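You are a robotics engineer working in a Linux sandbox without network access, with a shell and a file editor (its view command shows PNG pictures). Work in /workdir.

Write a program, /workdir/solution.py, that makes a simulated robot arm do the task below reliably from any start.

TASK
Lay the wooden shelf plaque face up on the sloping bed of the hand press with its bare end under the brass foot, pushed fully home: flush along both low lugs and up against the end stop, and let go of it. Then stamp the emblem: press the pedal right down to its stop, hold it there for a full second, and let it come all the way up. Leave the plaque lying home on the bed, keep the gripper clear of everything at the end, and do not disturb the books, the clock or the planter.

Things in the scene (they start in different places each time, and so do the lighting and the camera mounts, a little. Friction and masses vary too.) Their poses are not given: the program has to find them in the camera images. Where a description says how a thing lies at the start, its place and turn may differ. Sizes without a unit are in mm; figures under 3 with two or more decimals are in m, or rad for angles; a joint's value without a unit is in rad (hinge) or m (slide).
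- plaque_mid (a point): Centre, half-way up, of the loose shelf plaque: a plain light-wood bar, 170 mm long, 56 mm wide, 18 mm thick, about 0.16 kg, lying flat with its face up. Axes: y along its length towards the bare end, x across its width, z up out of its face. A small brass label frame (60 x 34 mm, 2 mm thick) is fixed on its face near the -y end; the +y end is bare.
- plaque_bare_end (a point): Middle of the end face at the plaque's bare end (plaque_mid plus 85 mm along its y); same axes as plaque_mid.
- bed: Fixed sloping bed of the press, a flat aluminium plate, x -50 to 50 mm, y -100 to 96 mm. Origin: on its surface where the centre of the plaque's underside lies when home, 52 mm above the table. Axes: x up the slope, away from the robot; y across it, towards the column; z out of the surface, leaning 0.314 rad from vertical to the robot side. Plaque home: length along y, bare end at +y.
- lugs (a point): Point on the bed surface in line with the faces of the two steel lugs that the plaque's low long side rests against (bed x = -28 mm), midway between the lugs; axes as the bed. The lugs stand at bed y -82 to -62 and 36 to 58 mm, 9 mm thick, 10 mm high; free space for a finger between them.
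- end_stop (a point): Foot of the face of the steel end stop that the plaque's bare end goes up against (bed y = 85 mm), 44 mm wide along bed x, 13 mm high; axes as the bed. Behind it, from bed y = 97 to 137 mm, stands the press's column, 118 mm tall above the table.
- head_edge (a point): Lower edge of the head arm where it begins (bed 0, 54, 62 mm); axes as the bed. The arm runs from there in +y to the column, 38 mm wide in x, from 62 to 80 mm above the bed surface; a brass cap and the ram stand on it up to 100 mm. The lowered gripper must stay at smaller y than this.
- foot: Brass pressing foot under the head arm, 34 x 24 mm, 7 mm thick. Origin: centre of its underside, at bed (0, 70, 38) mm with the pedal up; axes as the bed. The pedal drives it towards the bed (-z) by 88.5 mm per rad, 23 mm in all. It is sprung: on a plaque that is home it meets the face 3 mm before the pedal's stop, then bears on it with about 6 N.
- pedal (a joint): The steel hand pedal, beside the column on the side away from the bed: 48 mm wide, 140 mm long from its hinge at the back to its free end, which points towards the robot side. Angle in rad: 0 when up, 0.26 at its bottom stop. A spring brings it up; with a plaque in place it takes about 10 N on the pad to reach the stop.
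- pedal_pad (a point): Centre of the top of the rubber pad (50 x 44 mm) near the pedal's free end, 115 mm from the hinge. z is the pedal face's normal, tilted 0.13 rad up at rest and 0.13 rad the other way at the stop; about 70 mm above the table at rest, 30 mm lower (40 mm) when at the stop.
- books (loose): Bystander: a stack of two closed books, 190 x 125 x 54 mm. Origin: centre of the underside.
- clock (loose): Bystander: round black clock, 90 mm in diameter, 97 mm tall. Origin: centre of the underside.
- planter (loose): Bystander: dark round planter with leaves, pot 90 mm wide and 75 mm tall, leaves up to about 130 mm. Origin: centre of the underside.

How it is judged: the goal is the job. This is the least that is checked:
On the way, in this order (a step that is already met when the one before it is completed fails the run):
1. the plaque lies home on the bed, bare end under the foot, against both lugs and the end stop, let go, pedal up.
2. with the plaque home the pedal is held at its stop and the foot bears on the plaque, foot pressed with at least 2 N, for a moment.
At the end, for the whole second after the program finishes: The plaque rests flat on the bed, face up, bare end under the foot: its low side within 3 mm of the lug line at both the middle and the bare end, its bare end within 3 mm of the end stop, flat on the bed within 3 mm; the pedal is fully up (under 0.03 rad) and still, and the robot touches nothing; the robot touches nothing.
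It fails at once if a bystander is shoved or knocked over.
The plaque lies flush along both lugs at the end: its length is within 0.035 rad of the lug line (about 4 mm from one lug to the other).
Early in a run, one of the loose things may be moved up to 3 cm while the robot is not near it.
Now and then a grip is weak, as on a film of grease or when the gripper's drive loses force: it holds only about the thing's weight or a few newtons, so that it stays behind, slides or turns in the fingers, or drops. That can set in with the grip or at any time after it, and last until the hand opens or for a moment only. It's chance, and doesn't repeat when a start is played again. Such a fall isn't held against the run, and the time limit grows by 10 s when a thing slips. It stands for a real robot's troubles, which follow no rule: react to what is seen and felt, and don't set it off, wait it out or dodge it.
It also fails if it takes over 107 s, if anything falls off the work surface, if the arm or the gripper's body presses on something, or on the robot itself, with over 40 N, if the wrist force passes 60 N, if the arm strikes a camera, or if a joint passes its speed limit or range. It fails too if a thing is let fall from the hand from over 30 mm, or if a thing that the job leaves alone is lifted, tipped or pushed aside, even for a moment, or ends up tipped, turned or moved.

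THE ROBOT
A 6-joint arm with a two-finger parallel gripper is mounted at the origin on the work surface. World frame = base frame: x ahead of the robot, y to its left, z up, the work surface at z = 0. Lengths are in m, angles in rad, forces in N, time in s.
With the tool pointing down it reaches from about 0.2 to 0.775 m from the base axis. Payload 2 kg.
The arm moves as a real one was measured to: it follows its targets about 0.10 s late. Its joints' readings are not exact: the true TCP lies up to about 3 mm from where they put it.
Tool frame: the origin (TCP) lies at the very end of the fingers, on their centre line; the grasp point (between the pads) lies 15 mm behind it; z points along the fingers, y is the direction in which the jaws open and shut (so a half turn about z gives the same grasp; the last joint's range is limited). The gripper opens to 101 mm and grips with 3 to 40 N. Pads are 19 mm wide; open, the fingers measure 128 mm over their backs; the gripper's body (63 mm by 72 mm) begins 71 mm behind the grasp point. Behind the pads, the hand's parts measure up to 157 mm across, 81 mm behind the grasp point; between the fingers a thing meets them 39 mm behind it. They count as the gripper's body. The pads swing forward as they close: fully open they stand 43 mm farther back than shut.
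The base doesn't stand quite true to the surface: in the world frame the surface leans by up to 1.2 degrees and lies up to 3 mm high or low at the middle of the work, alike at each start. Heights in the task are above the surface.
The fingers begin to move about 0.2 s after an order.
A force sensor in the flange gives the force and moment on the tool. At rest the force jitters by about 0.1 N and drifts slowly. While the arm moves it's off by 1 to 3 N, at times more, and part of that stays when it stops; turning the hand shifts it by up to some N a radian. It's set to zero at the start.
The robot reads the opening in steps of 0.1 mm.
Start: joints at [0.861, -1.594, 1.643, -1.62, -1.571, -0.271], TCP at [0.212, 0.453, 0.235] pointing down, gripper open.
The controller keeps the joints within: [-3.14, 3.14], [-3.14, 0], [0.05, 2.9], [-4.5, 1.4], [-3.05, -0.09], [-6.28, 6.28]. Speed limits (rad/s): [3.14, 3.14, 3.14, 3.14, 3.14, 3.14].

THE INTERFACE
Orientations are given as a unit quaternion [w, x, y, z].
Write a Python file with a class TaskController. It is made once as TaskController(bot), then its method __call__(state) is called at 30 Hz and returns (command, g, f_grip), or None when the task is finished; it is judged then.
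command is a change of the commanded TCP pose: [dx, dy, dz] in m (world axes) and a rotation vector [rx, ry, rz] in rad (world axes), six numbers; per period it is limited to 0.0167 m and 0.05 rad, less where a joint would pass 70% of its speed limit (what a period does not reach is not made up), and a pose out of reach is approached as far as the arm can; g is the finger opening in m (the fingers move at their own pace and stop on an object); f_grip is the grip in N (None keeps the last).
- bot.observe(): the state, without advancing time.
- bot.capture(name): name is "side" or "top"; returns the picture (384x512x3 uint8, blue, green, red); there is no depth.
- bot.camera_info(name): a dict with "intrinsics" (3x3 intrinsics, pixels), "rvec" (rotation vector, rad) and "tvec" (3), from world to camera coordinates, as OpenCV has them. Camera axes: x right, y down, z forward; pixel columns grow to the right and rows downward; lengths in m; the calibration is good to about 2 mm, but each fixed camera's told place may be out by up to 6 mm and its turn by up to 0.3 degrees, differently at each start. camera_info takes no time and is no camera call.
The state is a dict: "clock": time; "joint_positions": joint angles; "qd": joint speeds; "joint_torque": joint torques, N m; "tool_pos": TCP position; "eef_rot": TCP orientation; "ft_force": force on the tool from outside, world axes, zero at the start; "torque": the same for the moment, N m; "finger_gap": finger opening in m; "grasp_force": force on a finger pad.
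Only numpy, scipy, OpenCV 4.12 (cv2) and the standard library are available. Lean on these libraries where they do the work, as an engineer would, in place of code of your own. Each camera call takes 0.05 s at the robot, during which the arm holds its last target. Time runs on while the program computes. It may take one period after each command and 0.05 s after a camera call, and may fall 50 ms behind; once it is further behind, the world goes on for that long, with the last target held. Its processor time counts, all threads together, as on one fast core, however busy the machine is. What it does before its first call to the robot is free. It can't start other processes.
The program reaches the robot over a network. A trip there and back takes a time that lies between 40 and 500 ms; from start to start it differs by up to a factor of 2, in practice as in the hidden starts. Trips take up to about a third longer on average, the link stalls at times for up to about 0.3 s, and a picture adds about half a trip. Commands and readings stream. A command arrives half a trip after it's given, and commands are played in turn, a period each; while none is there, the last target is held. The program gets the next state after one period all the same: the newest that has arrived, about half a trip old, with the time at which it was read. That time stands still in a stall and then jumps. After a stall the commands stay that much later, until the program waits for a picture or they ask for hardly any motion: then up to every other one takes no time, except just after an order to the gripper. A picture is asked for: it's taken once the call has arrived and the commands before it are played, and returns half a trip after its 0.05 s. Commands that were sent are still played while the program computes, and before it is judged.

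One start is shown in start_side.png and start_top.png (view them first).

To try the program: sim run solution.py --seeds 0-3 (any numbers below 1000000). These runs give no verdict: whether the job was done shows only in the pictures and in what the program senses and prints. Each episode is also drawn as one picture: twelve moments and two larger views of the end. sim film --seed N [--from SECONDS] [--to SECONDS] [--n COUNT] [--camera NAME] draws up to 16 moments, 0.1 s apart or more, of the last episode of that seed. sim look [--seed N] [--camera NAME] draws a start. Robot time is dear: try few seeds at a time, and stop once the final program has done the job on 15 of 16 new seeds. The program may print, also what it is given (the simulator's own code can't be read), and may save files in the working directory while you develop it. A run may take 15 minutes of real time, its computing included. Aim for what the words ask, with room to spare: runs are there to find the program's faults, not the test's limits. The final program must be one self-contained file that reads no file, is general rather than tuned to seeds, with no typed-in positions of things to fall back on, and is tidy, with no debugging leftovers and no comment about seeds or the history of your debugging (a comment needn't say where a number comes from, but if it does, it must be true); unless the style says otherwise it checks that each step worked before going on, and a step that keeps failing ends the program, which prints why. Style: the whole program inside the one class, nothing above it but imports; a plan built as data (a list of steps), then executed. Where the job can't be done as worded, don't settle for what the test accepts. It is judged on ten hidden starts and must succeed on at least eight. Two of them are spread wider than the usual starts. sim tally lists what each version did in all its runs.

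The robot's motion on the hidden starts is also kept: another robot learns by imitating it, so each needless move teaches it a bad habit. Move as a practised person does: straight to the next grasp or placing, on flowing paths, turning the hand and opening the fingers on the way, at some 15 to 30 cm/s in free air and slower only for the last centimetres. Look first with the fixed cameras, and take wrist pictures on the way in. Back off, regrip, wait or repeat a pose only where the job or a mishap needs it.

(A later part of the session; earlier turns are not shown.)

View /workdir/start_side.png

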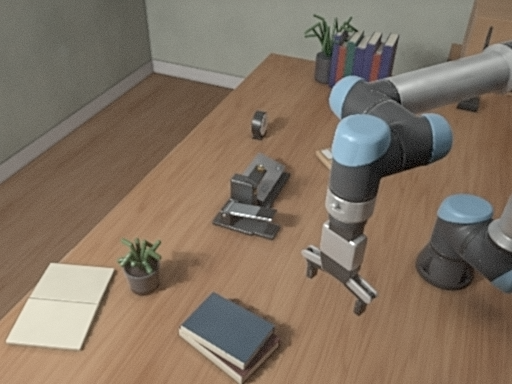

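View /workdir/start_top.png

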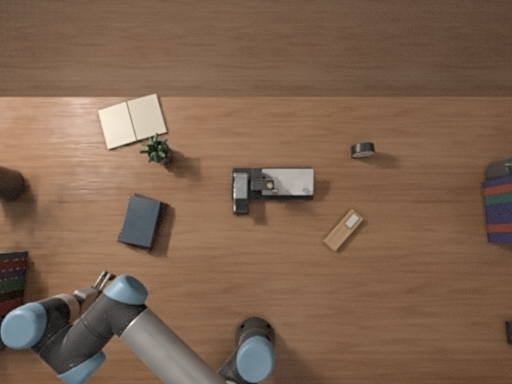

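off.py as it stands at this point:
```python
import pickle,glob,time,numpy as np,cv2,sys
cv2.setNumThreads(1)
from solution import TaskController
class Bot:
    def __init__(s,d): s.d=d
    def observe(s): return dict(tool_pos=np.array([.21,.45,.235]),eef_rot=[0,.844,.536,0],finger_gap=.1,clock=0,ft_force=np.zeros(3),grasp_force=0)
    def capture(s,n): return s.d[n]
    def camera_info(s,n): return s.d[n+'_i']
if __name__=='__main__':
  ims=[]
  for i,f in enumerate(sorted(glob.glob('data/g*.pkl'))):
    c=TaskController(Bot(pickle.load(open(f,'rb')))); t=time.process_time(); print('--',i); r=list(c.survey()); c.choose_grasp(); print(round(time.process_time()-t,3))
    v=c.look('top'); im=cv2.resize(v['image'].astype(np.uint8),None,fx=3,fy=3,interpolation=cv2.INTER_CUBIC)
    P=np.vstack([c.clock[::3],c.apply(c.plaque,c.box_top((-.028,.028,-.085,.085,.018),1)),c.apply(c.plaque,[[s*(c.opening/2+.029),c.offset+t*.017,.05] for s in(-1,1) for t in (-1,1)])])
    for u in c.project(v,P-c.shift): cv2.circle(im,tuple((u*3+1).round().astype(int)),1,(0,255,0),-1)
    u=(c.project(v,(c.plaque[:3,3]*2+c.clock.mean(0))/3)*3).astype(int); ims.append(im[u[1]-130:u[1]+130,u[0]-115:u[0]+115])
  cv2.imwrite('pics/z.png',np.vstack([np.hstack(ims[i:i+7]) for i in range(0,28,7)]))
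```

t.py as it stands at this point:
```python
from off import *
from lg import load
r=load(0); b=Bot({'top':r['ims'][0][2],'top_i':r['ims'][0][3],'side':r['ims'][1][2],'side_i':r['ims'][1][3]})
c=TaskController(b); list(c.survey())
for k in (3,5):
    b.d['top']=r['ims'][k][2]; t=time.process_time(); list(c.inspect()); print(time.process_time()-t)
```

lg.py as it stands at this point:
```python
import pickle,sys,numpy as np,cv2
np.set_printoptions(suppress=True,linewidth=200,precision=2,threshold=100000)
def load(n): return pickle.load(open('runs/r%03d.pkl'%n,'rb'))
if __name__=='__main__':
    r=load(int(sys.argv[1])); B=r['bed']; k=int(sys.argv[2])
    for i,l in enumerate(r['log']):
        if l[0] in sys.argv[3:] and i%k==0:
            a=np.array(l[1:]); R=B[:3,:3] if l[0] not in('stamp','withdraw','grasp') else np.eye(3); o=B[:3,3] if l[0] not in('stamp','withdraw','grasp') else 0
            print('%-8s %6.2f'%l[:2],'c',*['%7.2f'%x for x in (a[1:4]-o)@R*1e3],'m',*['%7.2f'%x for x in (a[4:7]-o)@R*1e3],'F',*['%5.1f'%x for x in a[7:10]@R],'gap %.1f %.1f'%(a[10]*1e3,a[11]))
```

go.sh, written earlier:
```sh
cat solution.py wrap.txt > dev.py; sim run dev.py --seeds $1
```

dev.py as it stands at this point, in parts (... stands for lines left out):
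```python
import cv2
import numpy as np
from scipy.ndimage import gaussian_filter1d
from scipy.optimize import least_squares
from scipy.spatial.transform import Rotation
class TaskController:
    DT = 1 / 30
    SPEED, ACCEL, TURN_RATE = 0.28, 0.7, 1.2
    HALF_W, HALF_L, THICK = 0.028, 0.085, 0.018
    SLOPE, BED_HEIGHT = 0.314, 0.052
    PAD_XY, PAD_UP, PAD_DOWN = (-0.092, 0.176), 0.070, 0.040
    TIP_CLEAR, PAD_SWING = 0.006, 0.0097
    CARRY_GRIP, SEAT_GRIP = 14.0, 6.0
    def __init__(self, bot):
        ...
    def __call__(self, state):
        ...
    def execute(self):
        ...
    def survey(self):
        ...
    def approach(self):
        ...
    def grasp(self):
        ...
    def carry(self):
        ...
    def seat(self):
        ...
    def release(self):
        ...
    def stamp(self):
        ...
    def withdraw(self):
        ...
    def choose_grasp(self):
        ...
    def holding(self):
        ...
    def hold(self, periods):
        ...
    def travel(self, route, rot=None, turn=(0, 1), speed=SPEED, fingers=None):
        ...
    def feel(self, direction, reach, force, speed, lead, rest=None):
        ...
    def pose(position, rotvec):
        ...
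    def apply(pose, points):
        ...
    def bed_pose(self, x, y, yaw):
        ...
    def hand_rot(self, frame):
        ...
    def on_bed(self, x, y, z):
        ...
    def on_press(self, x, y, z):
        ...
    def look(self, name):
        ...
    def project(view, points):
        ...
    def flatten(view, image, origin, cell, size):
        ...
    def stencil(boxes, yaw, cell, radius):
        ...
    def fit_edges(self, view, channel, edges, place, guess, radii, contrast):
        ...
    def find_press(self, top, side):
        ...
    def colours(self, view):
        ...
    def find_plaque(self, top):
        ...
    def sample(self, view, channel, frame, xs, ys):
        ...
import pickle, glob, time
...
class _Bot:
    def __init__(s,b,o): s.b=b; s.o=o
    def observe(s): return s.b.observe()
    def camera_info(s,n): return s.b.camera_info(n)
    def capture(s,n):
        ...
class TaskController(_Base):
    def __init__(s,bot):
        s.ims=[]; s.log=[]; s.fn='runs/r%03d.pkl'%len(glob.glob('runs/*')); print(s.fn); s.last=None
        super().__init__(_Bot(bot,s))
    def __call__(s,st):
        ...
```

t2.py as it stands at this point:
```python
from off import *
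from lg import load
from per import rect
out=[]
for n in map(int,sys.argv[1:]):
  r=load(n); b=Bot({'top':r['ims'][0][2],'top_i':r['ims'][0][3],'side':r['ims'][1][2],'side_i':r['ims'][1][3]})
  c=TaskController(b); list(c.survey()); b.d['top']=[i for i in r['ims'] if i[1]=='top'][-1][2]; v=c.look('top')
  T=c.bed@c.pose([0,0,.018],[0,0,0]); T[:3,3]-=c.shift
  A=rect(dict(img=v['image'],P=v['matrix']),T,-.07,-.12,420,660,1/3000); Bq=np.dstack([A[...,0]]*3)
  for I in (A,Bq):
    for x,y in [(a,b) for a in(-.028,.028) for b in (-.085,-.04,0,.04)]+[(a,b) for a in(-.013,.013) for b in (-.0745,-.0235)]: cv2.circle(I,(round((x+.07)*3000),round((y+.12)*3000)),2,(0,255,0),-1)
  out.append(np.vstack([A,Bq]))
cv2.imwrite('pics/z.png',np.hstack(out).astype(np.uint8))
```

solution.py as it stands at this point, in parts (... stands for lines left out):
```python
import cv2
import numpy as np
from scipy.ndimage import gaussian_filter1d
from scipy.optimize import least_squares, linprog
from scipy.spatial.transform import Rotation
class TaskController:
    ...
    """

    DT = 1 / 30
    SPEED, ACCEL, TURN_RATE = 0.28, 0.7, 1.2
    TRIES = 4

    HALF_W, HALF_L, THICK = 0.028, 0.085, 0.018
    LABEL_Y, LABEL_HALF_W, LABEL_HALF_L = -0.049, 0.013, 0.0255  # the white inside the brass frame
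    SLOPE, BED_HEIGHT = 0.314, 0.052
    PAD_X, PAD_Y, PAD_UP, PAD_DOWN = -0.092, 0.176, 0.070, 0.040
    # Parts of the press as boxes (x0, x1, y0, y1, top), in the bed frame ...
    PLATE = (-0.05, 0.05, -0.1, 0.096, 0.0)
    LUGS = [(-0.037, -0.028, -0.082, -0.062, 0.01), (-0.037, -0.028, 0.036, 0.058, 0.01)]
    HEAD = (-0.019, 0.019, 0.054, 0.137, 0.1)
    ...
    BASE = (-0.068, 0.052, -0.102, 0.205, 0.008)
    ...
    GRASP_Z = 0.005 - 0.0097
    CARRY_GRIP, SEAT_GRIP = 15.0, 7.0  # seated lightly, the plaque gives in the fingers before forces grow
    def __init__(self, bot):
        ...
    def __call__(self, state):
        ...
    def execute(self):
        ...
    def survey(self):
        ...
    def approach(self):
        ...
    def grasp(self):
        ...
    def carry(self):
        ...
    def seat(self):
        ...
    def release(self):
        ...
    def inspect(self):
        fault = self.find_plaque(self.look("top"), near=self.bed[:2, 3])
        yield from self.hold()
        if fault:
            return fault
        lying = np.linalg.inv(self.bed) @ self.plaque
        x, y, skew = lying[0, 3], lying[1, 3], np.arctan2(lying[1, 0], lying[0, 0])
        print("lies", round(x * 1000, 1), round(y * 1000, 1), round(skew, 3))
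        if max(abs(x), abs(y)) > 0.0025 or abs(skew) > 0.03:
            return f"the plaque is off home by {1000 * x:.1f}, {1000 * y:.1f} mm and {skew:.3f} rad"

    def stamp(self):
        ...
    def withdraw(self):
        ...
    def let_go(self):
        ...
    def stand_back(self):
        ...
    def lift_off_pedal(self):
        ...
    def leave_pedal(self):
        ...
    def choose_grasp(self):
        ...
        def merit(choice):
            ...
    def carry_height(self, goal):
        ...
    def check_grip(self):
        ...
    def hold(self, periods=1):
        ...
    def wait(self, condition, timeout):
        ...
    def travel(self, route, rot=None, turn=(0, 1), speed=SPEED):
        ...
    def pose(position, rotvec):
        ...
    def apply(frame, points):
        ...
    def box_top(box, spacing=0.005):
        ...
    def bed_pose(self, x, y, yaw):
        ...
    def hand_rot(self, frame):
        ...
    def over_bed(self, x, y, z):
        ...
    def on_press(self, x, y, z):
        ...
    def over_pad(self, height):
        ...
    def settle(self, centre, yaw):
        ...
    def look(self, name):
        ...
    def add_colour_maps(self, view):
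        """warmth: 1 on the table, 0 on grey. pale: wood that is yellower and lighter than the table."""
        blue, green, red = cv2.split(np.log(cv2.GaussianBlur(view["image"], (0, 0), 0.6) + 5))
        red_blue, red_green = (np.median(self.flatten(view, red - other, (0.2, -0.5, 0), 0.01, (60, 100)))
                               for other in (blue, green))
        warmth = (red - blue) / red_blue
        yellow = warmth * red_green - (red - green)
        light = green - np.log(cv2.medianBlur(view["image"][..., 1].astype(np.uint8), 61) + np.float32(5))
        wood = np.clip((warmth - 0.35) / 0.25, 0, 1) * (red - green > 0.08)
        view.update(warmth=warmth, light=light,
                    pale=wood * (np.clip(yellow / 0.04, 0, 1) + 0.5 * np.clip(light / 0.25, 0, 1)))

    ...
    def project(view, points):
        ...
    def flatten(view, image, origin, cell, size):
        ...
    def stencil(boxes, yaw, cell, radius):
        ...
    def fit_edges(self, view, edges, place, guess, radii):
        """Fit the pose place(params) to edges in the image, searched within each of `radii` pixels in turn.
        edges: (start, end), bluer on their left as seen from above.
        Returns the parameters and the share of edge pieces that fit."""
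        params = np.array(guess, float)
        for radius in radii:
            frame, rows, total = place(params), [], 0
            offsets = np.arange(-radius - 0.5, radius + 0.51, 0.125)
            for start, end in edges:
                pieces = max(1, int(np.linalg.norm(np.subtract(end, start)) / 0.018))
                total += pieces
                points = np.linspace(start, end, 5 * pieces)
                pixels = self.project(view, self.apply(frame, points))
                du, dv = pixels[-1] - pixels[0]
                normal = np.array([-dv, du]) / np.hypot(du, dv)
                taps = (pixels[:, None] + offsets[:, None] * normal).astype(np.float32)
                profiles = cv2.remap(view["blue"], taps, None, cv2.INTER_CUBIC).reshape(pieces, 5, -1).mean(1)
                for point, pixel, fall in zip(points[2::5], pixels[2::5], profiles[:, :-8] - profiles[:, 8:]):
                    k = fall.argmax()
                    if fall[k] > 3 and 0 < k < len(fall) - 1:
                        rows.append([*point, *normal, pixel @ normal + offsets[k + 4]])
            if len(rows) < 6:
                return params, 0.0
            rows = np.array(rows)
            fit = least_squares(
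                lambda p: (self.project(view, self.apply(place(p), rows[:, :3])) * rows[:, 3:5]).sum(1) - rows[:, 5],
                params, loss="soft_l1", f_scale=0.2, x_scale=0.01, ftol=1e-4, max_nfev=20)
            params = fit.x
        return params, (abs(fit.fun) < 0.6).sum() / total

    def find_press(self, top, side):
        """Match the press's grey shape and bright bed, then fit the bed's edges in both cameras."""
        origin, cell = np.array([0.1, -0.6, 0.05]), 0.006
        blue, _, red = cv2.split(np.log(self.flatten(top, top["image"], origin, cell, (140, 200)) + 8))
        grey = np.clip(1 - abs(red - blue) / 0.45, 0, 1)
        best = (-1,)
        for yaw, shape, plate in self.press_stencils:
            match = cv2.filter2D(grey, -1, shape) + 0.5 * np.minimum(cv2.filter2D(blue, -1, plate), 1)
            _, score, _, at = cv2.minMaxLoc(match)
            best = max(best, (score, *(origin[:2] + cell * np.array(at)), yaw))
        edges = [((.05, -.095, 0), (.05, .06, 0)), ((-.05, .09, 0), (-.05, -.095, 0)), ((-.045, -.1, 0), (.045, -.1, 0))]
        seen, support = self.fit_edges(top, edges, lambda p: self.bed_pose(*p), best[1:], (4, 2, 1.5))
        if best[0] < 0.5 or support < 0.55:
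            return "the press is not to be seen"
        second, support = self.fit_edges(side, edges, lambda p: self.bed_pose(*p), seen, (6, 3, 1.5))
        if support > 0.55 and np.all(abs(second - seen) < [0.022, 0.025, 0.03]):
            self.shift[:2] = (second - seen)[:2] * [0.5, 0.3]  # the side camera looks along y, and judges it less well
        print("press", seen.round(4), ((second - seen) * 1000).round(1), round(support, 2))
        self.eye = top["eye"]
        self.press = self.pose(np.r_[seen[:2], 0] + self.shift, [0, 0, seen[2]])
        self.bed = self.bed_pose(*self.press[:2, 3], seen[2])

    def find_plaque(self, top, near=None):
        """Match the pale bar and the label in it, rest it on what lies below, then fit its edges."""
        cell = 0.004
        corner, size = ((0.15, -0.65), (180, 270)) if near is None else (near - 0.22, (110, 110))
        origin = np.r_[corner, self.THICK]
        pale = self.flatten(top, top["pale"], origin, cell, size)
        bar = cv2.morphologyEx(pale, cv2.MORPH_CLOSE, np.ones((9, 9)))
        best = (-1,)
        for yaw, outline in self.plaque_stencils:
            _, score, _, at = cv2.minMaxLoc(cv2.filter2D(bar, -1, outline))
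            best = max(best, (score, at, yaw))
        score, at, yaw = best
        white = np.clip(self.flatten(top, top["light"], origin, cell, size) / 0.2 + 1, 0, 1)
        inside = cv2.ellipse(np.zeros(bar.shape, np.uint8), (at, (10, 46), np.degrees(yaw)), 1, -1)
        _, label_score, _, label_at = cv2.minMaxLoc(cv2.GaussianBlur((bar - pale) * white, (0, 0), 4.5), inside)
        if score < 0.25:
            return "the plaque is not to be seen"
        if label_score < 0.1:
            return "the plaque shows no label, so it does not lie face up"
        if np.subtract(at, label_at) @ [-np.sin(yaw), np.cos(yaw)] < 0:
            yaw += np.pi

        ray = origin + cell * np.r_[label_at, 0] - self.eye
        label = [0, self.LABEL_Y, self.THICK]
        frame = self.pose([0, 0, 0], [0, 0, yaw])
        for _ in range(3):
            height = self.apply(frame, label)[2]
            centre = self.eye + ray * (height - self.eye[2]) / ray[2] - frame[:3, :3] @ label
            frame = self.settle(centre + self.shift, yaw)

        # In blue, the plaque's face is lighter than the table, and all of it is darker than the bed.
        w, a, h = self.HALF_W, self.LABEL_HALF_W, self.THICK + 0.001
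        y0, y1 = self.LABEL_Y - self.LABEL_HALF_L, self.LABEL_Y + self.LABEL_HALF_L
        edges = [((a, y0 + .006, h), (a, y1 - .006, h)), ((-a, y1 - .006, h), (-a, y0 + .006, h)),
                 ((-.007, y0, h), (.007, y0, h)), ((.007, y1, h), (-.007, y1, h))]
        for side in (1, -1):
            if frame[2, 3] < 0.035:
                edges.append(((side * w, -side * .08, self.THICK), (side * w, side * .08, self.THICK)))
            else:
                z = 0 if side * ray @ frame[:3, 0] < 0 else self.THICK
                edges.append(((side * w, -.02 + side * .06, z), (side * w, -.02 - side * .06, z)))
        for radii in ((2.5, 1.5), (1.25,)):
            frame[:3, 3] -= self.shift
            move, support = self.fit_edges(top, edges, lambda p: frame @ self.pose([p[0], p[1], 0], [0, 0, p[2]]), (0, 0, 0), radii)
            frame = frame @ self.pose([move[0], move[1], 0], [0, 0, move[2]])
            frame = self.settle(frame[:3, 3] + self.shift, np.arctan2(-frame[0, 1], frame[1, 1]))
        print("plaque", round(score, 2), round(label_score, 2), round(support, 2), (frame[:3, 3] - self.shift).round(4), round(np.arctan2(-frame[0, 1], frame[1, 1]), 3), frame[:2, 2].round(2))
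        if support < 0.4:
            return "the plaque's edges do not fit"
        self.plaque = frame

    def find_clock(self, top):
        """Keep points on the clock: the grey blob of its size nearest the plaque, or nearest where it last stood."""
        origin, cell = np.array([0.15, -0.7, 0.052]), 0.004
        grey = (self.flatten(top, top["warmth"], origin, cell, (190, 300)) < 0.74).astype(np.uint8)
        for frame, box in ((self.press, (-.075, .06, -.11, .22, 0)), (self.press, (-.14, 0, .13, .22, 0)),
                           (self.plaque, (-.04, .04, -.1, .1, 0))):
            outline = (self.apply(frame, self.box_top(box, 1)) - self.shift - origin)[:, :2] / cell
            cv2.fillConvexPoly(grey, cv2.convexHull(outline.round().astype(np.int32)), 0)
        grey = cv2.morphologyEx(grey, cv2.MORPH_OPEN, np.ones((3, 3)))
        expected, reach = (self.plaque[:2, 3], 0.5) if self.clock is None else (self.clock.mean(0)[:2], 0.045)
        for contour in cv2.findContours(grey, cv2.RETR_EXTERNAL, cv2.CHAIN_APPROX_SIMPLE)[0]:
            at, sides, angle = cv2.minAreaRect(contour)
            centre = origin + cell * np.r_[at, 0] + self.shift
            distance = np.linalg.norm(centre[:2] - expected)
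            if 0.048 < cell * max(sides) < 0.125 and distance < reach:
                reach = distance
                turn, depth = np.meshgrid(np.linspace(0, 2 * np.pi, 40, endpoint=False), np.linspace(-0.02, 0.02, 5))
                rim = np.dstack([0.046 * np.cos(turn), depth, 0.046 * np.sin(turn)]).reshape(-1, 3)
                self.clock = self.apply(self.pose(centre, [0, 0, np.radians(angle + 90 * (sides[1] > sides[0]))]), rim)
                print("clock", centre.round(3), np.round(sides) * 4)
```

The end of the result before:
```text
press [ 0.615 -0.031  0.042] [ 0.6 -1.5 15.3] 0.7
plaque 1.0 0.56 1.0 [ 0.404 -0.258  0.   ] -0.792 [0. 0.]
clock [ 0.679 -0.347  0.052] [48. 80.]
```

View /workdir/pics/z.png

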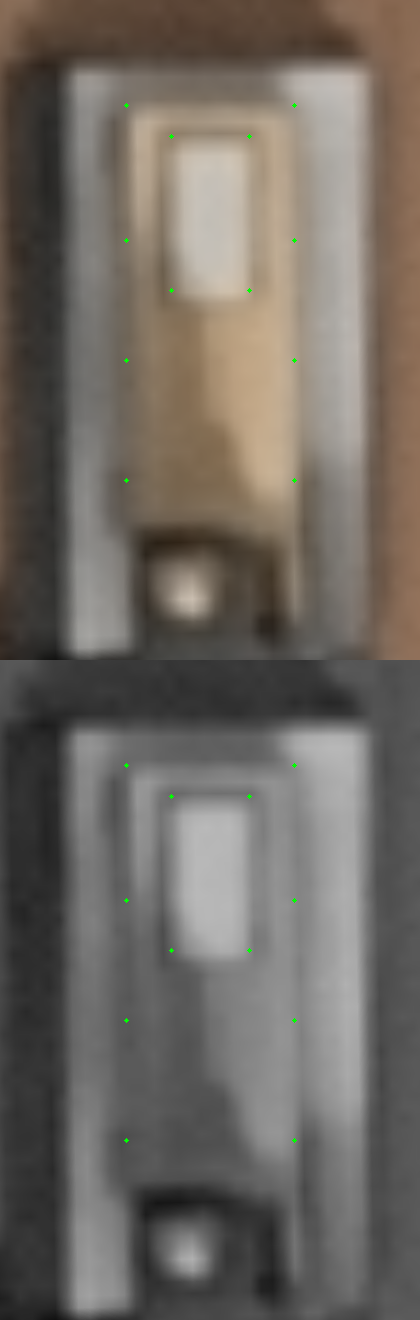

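```bash
cd /workdir; python3 - <<'E'
s=open('solution.py').read()
def rep(a,b):
    global s
    assert s.count(a)==1,a
    s=s.replace(a,b)
rep("-0.049, 0.013","-0.047, 0.013")
a=s.index("        # In blue, the plaque"); b=s.index("        for radii in ((2.5")
s=s[:a]+'''        # Against the table the plaque's face stands out in blue, against the grey bed all of it does in tint.
        w, a, h = self.HALF_W, self.LABEL_HALF_W, self.THICK + 0.001
        y0, y1 = self.LABEL_Y - self.LABEL_HALF_L, self.LABEL_Y + self.LABEL_HALF_L
        edges = [("blue", (a, y0 + .006, h), (a, y1 - .006, h)), ("blue", (-a, y1 - .006, h), (-a, y0 + .006, h)),
                 ("blue", (-.007, y0, h), (.007, y0, h)), ("blue", (.007, y1, h), (-.007, y1, h))]
        for side in (1, -1):
            if frame[2, 3] < 0.035:
                edges.append(("blue", (side * w, -side * .08, self.THICK), (side * w, side * .08, self.THICK)))
            else:
                z = 0 if side * ray @ frame[:3, 0] < 0 else self.THICK
                edges.append(("tint", (side * w, -.02 - side * .06, z), (side * w, -.02 + side * .06, z)))
'''+s[b:]
rep("for start, end in edges","for channel, start, end in edges")
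rep('view["blue"], taps',"view[channel], taps")
rep("edges: (start, end), bluer on their left as seen from above.","edges: (map, start, end), the map being higher on their left as seen from above.")
rep('''[((.05, -.095, 0), (.05, .06, 0)), ((-.05, .09, 0), (-.05, -.095, 0)), ((-.045, -.1, 0), (.045, -.1, 0))]''','''[("blue", (.05, -.095, 0), (.05, .06, 0)), ("blue", (-.05, .09, 0), (-.05, -.095, 0)),
                 ("blue", (-.045, -.1, 0), (.045, -.1, 0))]''')
rep("view.update(warmth=warmth, light=light,","view.update(warmth=warmth, light=light, tint=100 * warmth,")
rep('''(self.flatten(top, top["warmth"], origin, cell, (190, 300)) < 0.74).astype(np.uint8)''','''top["warmth"] + 0.25 * np.clip(top["light"], -0.7, 0)
        grey = (self.flatten(top, grey, origin, cell, (190, 300)) < 0.7).astype(np.uint8)''')
rep("> 0.0025 or abs(skew) > 0.03","> 0.006 or abs(skew) > 0.08")
open('solution.py','w').write(s)
E
python3 off.py | grep clock | paste -sd' '; python3 t.py | grep lies; bash go.sh 5-7
```

```text
clock [ 0.667 -0.399  0.052] [48. 84.] clock [ 0.693 -0.401  0.052] [48. 84.] clock [ 0.671 -0.366  0.052] [44. 84.] clock [ 0.678 -0.346  0.052] [48. 84.] clock [ 0.675 -0.358  0.052] [52. 88.] clock [ 0.637 -0.348  0.052] [52. 84.] clock [ 0.637 -0.38   0.052] [36. 72.] clock [ 0.65  -0.368  0.052] [48. 84.] clock [ 0.65  -0.354  0.052] [44. 80.] clock [ 0.673 -0.365  0.052] [48. 84.] clock [ 0.659 -0.365  0.052] [52. 72.] clock [ 0.648 -0.374  0.052] [52. 76.] clock [ 0.625 -0.364  0.052] [52. 80.] clock [ 0.66  -0.377  0.052] [72. 48.] clock [ 0.704 -0.355  0.052] [52. 76.] clock [ 0.648 -0.345  0.052] [44. 72.] clock [ 0.619 -0.359  0.052] [52. 76.] clock [ 0.66  -0.349  0.052] [76. 52.] clock [ 0.694 -0.368  0.052] [44. 76.] clock [ 0.654 -0.38   0.052] [52. 76.] clock [ 0.635 -0.415  0.052] [40. 68.] clock [ 0.659 -0.375  0.052] [44. 76.] clock [ 0.674 -0.366  0.052] [44. 80.] clock [ 0.673 -0.388  0.052] [44. 88.] clock [ 0.718 -0.383  0.052] [44. 88.] clock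 [ 0.675 -0.354  0.052] [44. 68.] clock [ 0.658 -0.365  0.052] [48. 80.] clock [ 0.708 -0.325  0.052] [48. 88.]
lies -0.8 0.3 0.032
lies -0.9 0.3 0.036
seed 5: ran (27.01 s, 0.43 s of it while the program computed)
  peaks (forces smoothed over 0.04 s; joint_speed as a share of its limit): {'wrist_N': 29.13, 'joint_speed': 0.37}
  printed:
    runs/r001.pkl
    press [ 0.5651  0.1321 -0.1109] [-0.5  6.4  5.1] 0.96
    plaque 1.04 0.52 1.0 [ 0.4034 -0.3378  0.    ] -1.024 [0. 0.]
    clock [ 0.637 -0.348  0.052] [52. 84.]
    grasp 0.082 0.0 room 0.012
    plaque 1.06 0.53 1.0 [ 0.4032 -0.3379  0.    ] -1.02 [0. 0.]
    clock [ 0.635 -0.347  0.052] [52. 84.]
    grasp 0.082 0.0 room 0.012
    grasp failed at 8.3 s: the plaque is not in the fingers (gap 75 mm)
    grasp 0.082 0.0 room 0.012
    plaque 1.07 0.54 1.0 [ 0.3808 -0.3319  0.    ] -1.04 [0. 0.]
    clock [ 0.635 -0.347  0.052] [52. 84.]
    grasp 0.082 0.0 room 0.012
    seat 17.5417 [ True  True  True] [3.2 0.3 3.6]
    plaque 1.1 0.48 0.67 [0.5679 0.1321 0.0529] -0.156 [-0.31  0.03]
    lies 2.9 0.2 -0.048
    stop 22.9667 0.041291757667596046
    plaque 1.1 0.5 0.67 [0.5682 0.132  0.053 ] -0.156 [-0.31  0.03]
    lies 3.2 0.2 -0.048
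    Done: the plaque is stamped and lies home.
seed 6: ran (20.14 s, 0.3 s of it while the program computed)
  peaks (forces smoothed over 0.04 s; joint_speed as a share of its limit): {'wrist_N': 19.44, 'joint_speed': 0.29}
  printed:
    runs/r001.pkl
    press [ 0.6115 -0.0299 -0.0596] [1.9 0.8 6.9] 0.91
    plaque 0.71 0.37 0.91 [ 0.5583 -0.2936  0.    ] -0.473 [0. 0.]
    clock [ 0.637 -0.38   0.052] [36. 72.]
    grasp 0.074 0.012 room 0.006
    plaque 0.7 0.36 0.86 [ 0.5816 -0.2959  0.    ] -0.467 [0. 0.]
    clock [ 0.633 -0.376  0.052] [44. 84.]
    grasp 0.082 0.012 room 0.0096
    seat 10.7417 [ True  True  True] [ 2.3 -0.4  1.8]
    plaque 0.63 0.42 0.61 [ 0.6127 -0.0301  0.0524] -0.097 [-0.31  0.02]
    lies 1.3 -0.1 -0.039
    stop 16.0333 0.040116137244817086
    plaque 0.66 0.43 0.72 [ 0.6128 -0.0305  0.0525] -0.101 [-0.31  0.02]
    lies 1.5 -0.6 -0.044
    Done: the plaque is stamped and lies home.
seed 7: ran (20.87 s, 0.41 s of it while the program computed)
  peaks (forces smoothed over 0.04 s; joint_speed as a share of its limit): {'wrist_N': 22.42, 'joint_speed': 0.45}
  printed:
    runs/r001.pkl
    press [ 0.4815 -0.0059 -0.135 ] [-0.7  7.5  3.9] 0.96
    plaque 1.16 0.64 1.0 [ 0.4353 -0.2826  0.    ] 0.43 [0. 0.]
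    clock [ 0.65  -0.368  0.052] [48. 84.]
    grasp 0.082 0.0 room 0.012
    plaque 1.17 0.62 1.0 [ 0.4214 -0.2895  0.    ] 0.43 [0. 0.]
    clock [ 0.65  -0.368  0.052] [48. 84.]
    grasp 0.082 0.0 room 0.012
    seat 11.1 [ True  True  True] [0.4 2.  2.5]
    plaque 1.04 0.55 0.61 [ 0.4813 -0.0053  0.0519] -0.135 [-0.31  0.04]
    lies -0.3 0.6 0.0
    stop 16.75 0.040176717977779004
    plaque 1.02 0.56 0.61 [ 0.4813 -0.0051  0.0519] -0.134 [-0.31  0.04]
    lies -0.2 0.8 0.001
    Done: the plaque is stamped and lies home.
seed 5 drawn, picture: /workdir/pics/film_34_5.png
seed 6 drawn, picture: /workdir/pics/film_34_6.png
seed 7 drawn, picture: /workdir/pics/film_34_7.png
3 run
```

```bash
cd /workdir; sed -i "s|s.fn='runs/r%03d.pkl'%len(glob.glob('runs/\*'))|s.fn='runs/r%03d.pkl'%(int(bot.camera_info('top')['tvec'][2]*1e8)%100000)|" wrap.txt; sim film --seed 5 --from 3.4 --to 6.4 --n 16 --camera top; sim film --seed 6 --from 18 --to 20 --n 1 --camera top
```

```text
picture: /workdir/pics/part_0_5.png
picture: /workdir/pics/part_1_6.png
```

View /workdir/pics/part_0_5.png

View /workdir/pics/film_34_5.png

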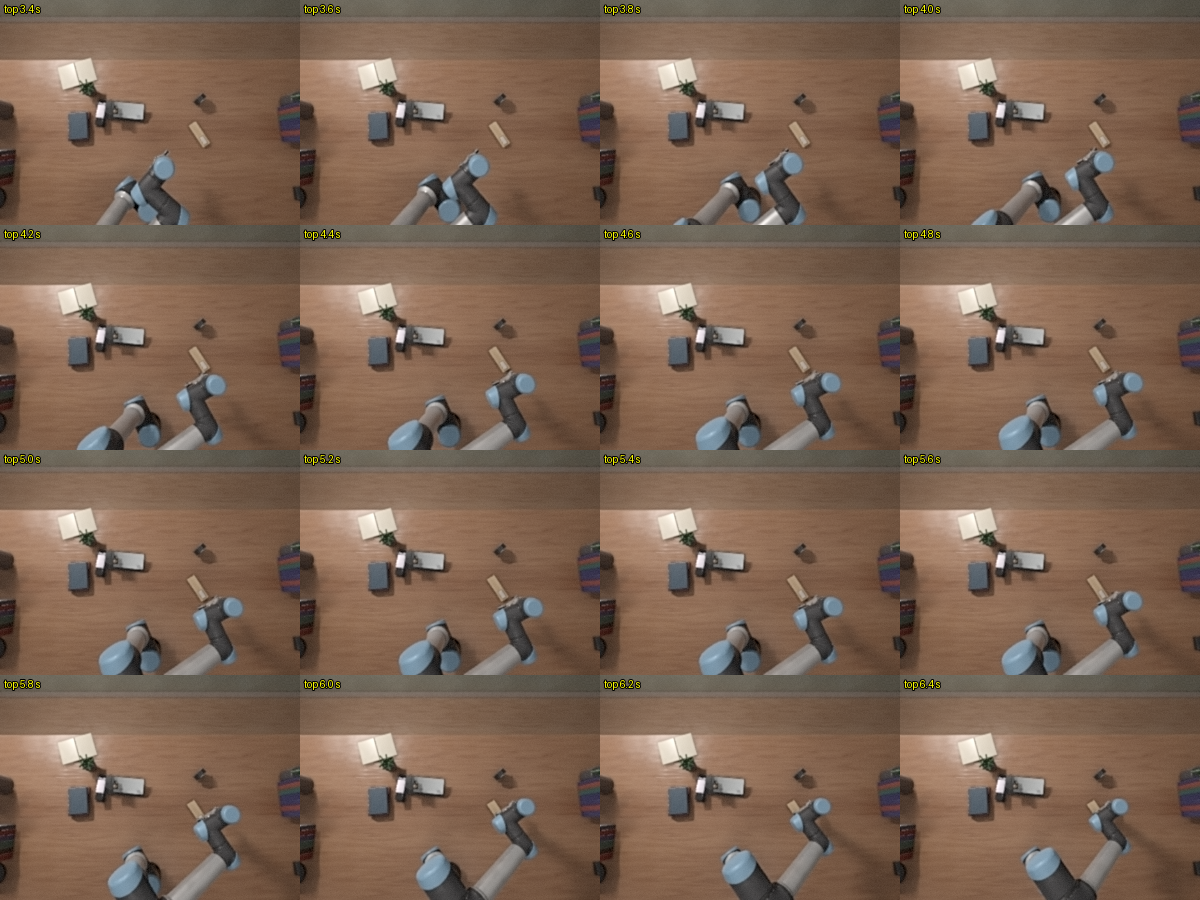

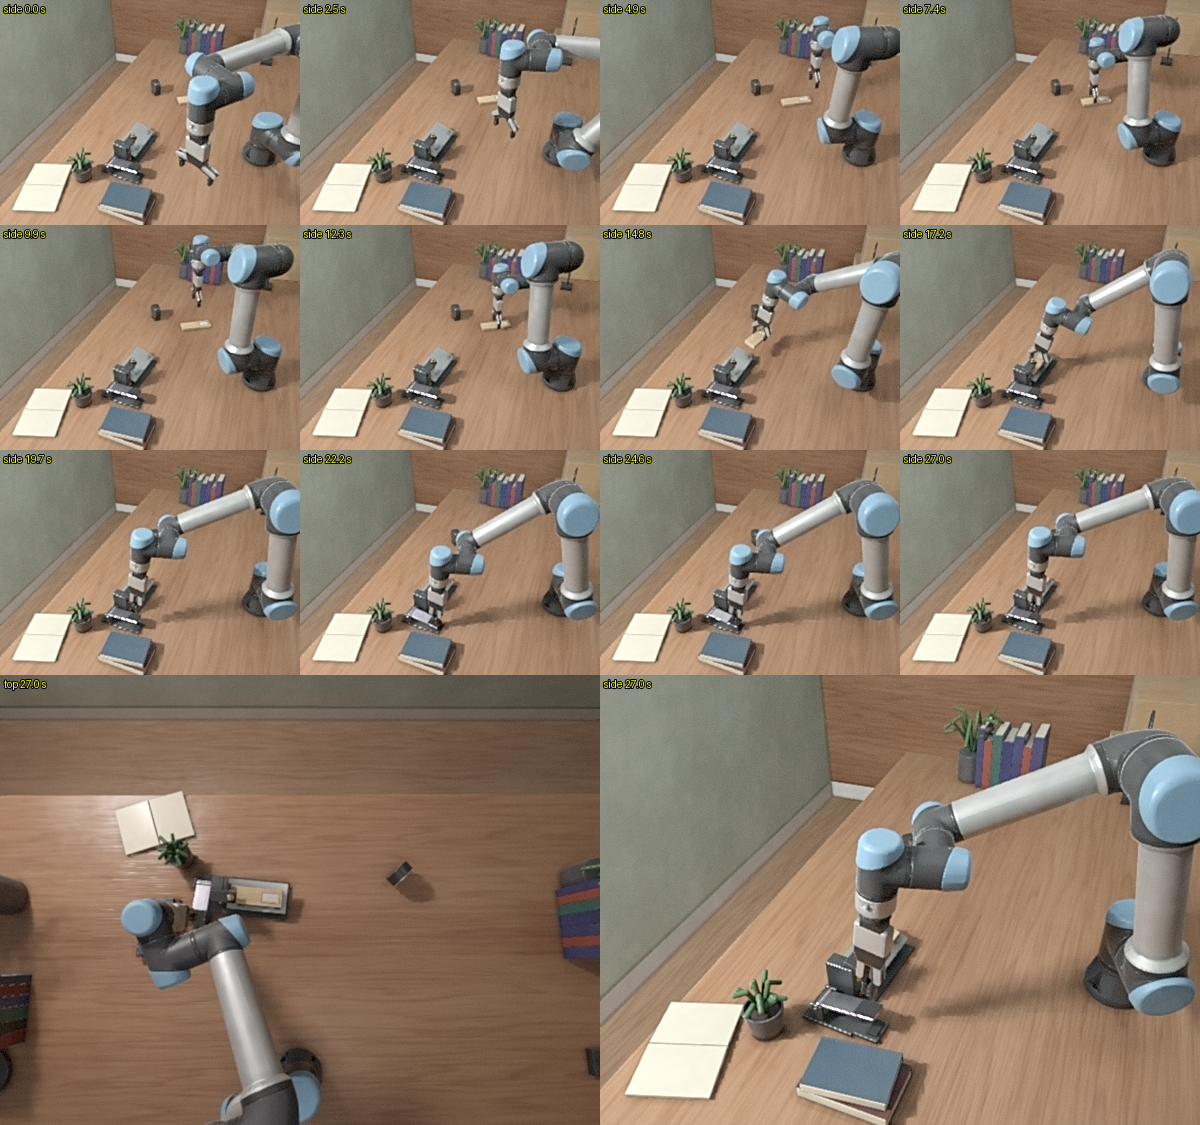

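```bash
cd /workdir; python3 - <<'E'
s=open('t2.py').read()
s=s.replace("Bq=np.dstack([A[...,0]]*3)","Bq=np.dstack([np.clip(rect(dict(img=v['warmth'],P=v['matrix']),T,-.07,-.12,420,660,1/3000)*200+30,0,255)]*3)").replace("(-.0745,-.0235)","(-.0725,-.0215)")
open('t2.py','w').write(s)
E
python3 t2.py 0 1; python3 lg.py 1 2 seat stamp | tail -130
```

View /workdir/pics/z.png

```text
press [ 0.615 -0.031  0.042] [ 0.6 -1.5 15.3] 0.7
plaque 1.0 0.56 1.0 [ 0.403 -0.259  0.   ] -0.794 [0. 0.]
clock [ 0.678 -0.346  0.052] [48. 84.]
press [ 0.565  0.132 -0.111] [-0.5  6.4  5.1] 0.96
plaque 1.04 0.52 1.0 [ 0.403 -0.338  0.   ] -1.024 [0. 0.]
clock [ 0.637 -0.348  0.052] [52. 84.]
seat      15.44 c   10.00  -14.00   -0.20 m    9.62  -38.04    7.41 F  -3.7  -0.6  -2.7 gap 55.5 12.5
seat      15.51 c   10.00  -14.00   -0.20 m    9.57  -30.24    3.92 F  -3.7  -0.7  -3.2 gap 55.5 12.5
seat      15.57 c   10.00  -14.00   -0.20 m    9.61  -23.77    1.93 F  -3.8  -0.3  -2.4 gap 55.5 12.5
seat      15.64 c    9.73  -14.00   -0.35 m    9.66  -19.00    0.76 F  -3.2  -1.0  -1.9 gap 55.5 12.5
seat      15.71 c    9.20  -13.33   -0.65 m    9.73  -15.98    0.11 F  -3.5  -0.9  -2.4 gap 55.5 12.5
seat      15.78 c    8.67  -12.67   -0.95 m    9.71  -14.51   -0.25 F  -3.1  -0.9  -1.9 gap 55.5 12.5
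seat      15.84 c    8.13  -12.00   -1.25 m    9.73  -14.09   -0.35 F  -3.2  -0.7  -1.7 gap 55.5 12.5
seat      15.91 c    7.60  -11.33   -1.55 m    9.76  -14.02   -0.38 F  -3.5  -0.7  -1.6 gap 55.5 12.5
seat      15.97 c    7.07  -10.67   -1.85 m    9.73  -14.02   -0.39 F  -3.1  -1.1  -1.4 gap 55.5 12.5
seat      16.04 c    6.53  -10.00   -2.15 m    9.39  -13.77   -0.58 F  -3.4  -0.9  -1.7 gap 55.5 12.5
seat      16.10 c    6.00   -9.33   -2.45 m    8.95  -13.30   -0.83 F  -3.2  -1.1  -1.2 gap 55.5 12.5
seat      16.18 c    5.47   -8.67   -2.75 m    8.37  -12.58   -1.14 F  -3.4  -1.6  -1.5 gap 55.5 12.6
seat      16.24 c    4.93   -8.00   -1.15 m    8.14  -11.95   -1.25 F  -2.6  -2.3   2.2 gap 55.7 12.5
seat      16.31 c    4.40   -7.33   -1.15 m    7.90  -11.34   -1.36 F  -2.6  -2.7   5.6 gap 55.7 11.6
seat      16.37 c    3.87   -6.67   -1.15 m    7.69  -10.79   -1.44 F  -2.5  -3.1   7.8 gap 55.7 10.7
seat      16.44 c    3.39   -6.00   -1.15 m    7.39  -10.08   -1.55 F  -2.1  -3.5   9.9 gap 55.7 10.0
seat      16.51 c    3.08   -5.33   -1.15 m    7.08   -9.45   -1.69 F  -1.7  -4.5  14.4 gap 55.8 8.6
seat      16.57 c    2.70   -4.67   -1.15 m    6.52   -8.76   -1.53 F  -1.6  -1.1   2.6 gap 55.8 7.0
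seat      16.64 c    2.17   -4.00   -1.15 m    4.97   -7.92   -1.36 F  -3.2  -0.6  -0.6 gap 55.8 7.9
seat      16.70 c    1.64   -3.33   -1.15 m    4.29   -7.30   -1.29 F  -3.2  -1.0  -1.4 gap 55.8 7.9
seat      16.77 c    1.10   -2.67   -1.15 m    3.62   -6.58   -1.28 F  -3.5  -1.5  -1.0 gap 55.8 8.0
seat      16.84 c    0.57   -2.00   -1.15 m    3.26   -5.91   -1.25 F  -2.1  -1.6  -0.9 gap 55.8 8.0
seat      16.91 c    0.04   -1.33   -1.15 m    3.16   -5.31   -1.16 F  -0.5  -1.6  -1.4 gap 55.8 8.1
seat      16.98 c    3.19   -0.67   -1.15 m    3.01   -4.69   -1.03 F   1.6  -2.0  -1.4 gap 55.8 8.1
seat      17.04 c    3.19   -0.00   -1.15 m    2.84   -4.11   -0.88 F   3.4  -2.6  -1.7 gap 55.8 8.2
seat      17.10 c    3.19    0.67   -1.15 m    2.76   -3.59   -0.73 F   5.7  -3.2  -1.8 gap 55.8 8.3
seat      17.18 c    3.19    1.33   -1.15 m    2.63   -2.94   -0.52 F   8.7  -3.5  -1.9 gap 55.8 8.5
seat      17.24 c    3.19    2.00   -1.15 m    2.56   -2.39   -0.35 F   9.9  -3.7  -2.2 gap 55.8 8.7
seat      17.30 c    3.19    2.67   -1.15 m    2.91   -1.60   -0.58 F   0.3  -1.6  -0.9 gap 55.7 8.3
seat      17.38 c    3.19    3.33   -1.15 m    2.99   -0.68   -1.12 F  -2.5  -1.1  -1.5 gap 55.7 8.3
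seat      17.44 c    3.19    4.00   -1.15 m    3.02    0.05   -1.25 F  -3.2  -1.2  -1.2 gap 55.7 8.3
seat      17.51 c    3.19    0.25   -1.15 m    3.05    0.35   -1.27 F  -4.2  -6.5   0.7 gap 55.7 8.6
stamp     20.27 c  492.87  319.15   84.69 m  492.89  319.13   85.00 F  -1.7  -0.6  -0.0 gap -0.0 0.0
stamp     20.33 c  492.87  319.15   82.65 m  492.88  319.14   84.98 F  -1.7  -0.5  -0.0 gap -0.0 0.0
stamp     20.40 c  492.87  319.15   78.26 m  492.87  319.15   85.00 F  -1.5  -0.5   0.1 gap -0.0 0.0
stamp     20.47 c  492.87  319.15   72.98 m  492.88  319.14   84.99 F  -1.8  -0.4   0.1 gap -0.0 0.0
stamp     20.53 c  492.87  319.15   67.65 m  492.87  319.12   84.99 F  -1.7  -0.6   0.1 gap -0.0 0.0
stamp     20.60 c  492.87  319.15   62.32 m  492.89  319.14   84.89 F  -1.7  -0.5   0.2 gap -0.0 0.0
stamp     20.67 c  492.87  319.15   56.98 m  492.95  319.19   83.92 F  -1.9  -1.0   0.4 gap -0.0 0.0
stamp     20.73 c  492.87  319.15   51.79 m  492.98  319.21   81.08 F  -1.6  -1.3   0.3 gap -0.0 0.0
stamp     20.80 c  492.87  319.15   47.51 m  492.97  319.19   76.58 F  -2.6  -1.1  -0.3 gap -0.0 0.0
stamp     20.86 c  492.87  319.15   44.97 m  492.93  319.19   72.10 F  -2.1  -0.3   1.6 gap 0.0 0.5
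stamp     20.93 c  492.87  319.15   44.09 m  492.86  319.22   66.08 F  -2.5  -0.5   1.8 gap 0.0 0.7
stamp     21.00 c  492.87  319.15   44.00 m  492.84  319.25   60.83 F  -3.0  -0.7   2.2 gap 0.0 1.0
stamp     21.07 c  492.87  319.15   44.00 m  492.77  319.27   55.55 F  -3.5  -0.0   3.1 gap 0.0 1.2
stamp     21.13 c  492.87  319.15   44.00 m  492.67  319.32   50.75 F  -3.4  -0.5   2.8 gap 0.0 1.4
stamp     21.19 c  492.87  319.15   44.00 m  492.69  319.29   47.46 F  -3.5  -0.3   3.0 gap 0.0 1.5
stamp     21.27 c  492.87  319.15   43.60 m  492.78  319.33   45.14 F  -3.6   0.3   5.7 gap 0.0 2.7
stamp     21.33 c  492.87  319.15   43.20 m  492.79  319.36   44.46 F  -4.2   0.0   5.9 gap 0.0 3.0
stamp     21.40 c  492.87  319.15   42.80 m  492.82  319.36   44.32 F  -4.6  -0.2   5.8 gap 0.0 3.0
stamp     21.47 c  492.87  319.15   42.49 m  492.83  319.36   44.30 F  -4.8  -0.1   5.8 gap 0.0 3.0
stamp     21.53 c  492.87  319.15   42.49 m  492.82  319.37   44.27 F  -4.8  -0.3   6.1 gap 0.0 3.0
stamp     21.60 c  492.87  319.15   42.49 m  492.84  319.39   44.16 F  -5.1  -0.6   6.5 gap 0.0 3.1
stamp     21.67 c  492.87  319.15   42.34 m  492.85  319.35   43.78 F  -4.9  -0.5   6.5 gap 0.0 3.3
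stamp     21.73 c  492.87  319.15   42.00 m  492.87  319.36   43.43 F  -5.1  -0.5   6.5 gap 0.0 3.4
stamp     21.79 c  492.87  319.15   41.81 m  492.88  319.36   43.13 F  -4.8  -0.5   6.8 gap 0.0 3.6
stamp     21.87 c  492.87  319.15   41.52 m  492.89  319.38   42.95 F  -5.0  -0.4   6.5 gap 0.0 3.7
stamp     21.93 c  492.87  319.15   41.52 m  492.89  319.39   42.91 F  -5.2  -0.5   7.0 gap 0.0 3.7
stamp     22.00 c  492.87  319.15   41.52 m  492.91  319.37   42.83 F  -5.2  -0.9   7.0 gap 0.0 3.7
stamp     22.07 c  492.87  319.15   41.41 m  492.90  319.37   42.61 F  -5.3  -0.8   7.1 gap 0.0 3.8
stamp     22.13 c  492.87  319.15   41.22 m  492.93  319.37   42.42 F  -5.6  -0.6   7.3 gap 0.0 4.0
stamp     22.20 c  492.87  319.15   41.00 m  492.95  319.36   42.20 F  -5.1  -0.8   7.6 gap 0.0 4.1
stamp     22.26 c  492.87  319.15   40.88 m  492.94  319.37   42.08 F  -5.4  -0.6   7.9 gap 0.0 4.2
stamp     22.33 c  492.87  319.15   40.83 m  492.96  319.37   42.03 F  -5.5  -0.5   7.9 gap 0.0 4.2
stamp     22.40 c  492.87  319.15   40.77 m  493.01  319.36   42.01 F  -5.5  -0.6   8.0 gap 0.0 4.2
stamp     22.47 c  492.87  319.15   40.66 m  492.99  319.36   41.86 F  -5.3  -0.7   8.0 gap 0.0 4.3
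stamp     22.53 c  492.87  319.15   40.48 m  493.02  319.36   41.68 F  -5.7  -0.8   8.5 gap 0.0 4.5
stamp     22.60 c  492.87  319.15   40.38 m  493.03  319.38   41.58 F  -6.5  -1.1  10.4 gap 0.0 5.4
stamp     22.67 c  492.87  319.15   40.32 m  493.05  319.36   41.52 F  -6.9  -1.1  10.8 gap 0.0 5.7
stamp     22.73 c  492.87  319.15   40.26 m  493.03  319.37   41.46 F  -7.1  -1.3  11.4 gap 0.0 5.9
stamp     22.80 c  492.87  319.15   40.24 m  493.06  319.38   41.48 F  -7.4  -1.5  11.8 gap 0.0 6.2
stamp     22.87 c  492.87  319.15   40.19 m  493.07  319.40   41.39 F  -7.9  -1.8  12.9 gap 0.0 6.8
stamp     22.93 c  492.87  319.15   40.11 m  493.10  319.38   41.31 F  -8.5  -2.1  14.0 gap 0.0 7.4
stamp     23.00 c  492.87  319.15   40.11 m  493.08  319.41   41.26 F  -8.7  -2.2  14.4 gap 0.0 7.7
stamp     23.07 c  492.87  319.15   40.11 m  493.10  319.40   41.24 F  -9.0  -2.4  14.8 gap 0.0 7.9
stamp     23.13 c  492.87  319.15   40.11 m  493.10  319.38   41.19 F  -9.2  -2.3  15.3 gap 0.0 8.2
stamp     23.20 c  492.87  319.15   40.11 m  493.12  319.39   41.18 F  -9.5  -2.5  15.4 gap 0.0 8.3
stamp     23.27 c  492.87  319.15   40.11 m  493.15  319.39   41.17 F  -9.8  -2.6  16.2 gap 0.0 8.6
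stamp     23.33 c  492.87  319.15   40.11 m  493.12  319.41   41.12 F  -9.9  -2.5  16.6 gap 0.0 8.7
stamp     23.40 c  492.87  319.15   40.11 m  493.14  319.40   41.15 F  -9.9  -2.7  16.5 gap 0.0 8.7
stamp     23.47 c  492.87  319.15   40.11 m  493.13  319.40   41.15 F  -9.6  -2.6  16.5 gap 0.0 8.7
stamp     23.53 c  492.87  319.15   40.11 m  493.13  319.39   41.14 F  -9.7  -2.6  16.3 gap 0.0 8.7
stamp     23.60 c  492.87  319.15   40.11 m  493.13  319.41   41.15 F  -9.8  -2.6  16.5 gap 0.0 8.7
stamp     23.67 c  492.87  319.15   40.11 m  493.13  319.40   41.13 F  -9.9  -2.7  16.4 gap 0.0 8.7
stamp     23.73 c  492.87  319.15   40.11 m  493.12  319.39   41.14 F -10.0  -2.6  16.4 gap 0.0 8.7
stamp     23.80 c  492.87  319.15   40.11 m  493.13  319.41   41.15 F  -9.8  -2.7  16.5 gap 0.0 8.7
stamp     23.87 c  492.87  319.15   40.11 m  493.13  319.39   41.13 F  -9.9  -2.8  16.4 gap 0.0 8.7
stamp     23.93 c  492.87  319.15   40.11 m  493.14  319.40   41.14 F  -9.8  -2.7  16.4 gap 0.0 8.7
stamp     24.00 c  492.87  319.15   40.11 m  493.14  319.41   41.15 F  -9.8  -2.8  16.2 gap 0.0 8.7
stamp     24.06 c  492.87  319.15   40.11 m  493.12  319.41   41.12 F  -9.7  -2.6  16.3 gap 0.0 8.7
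```

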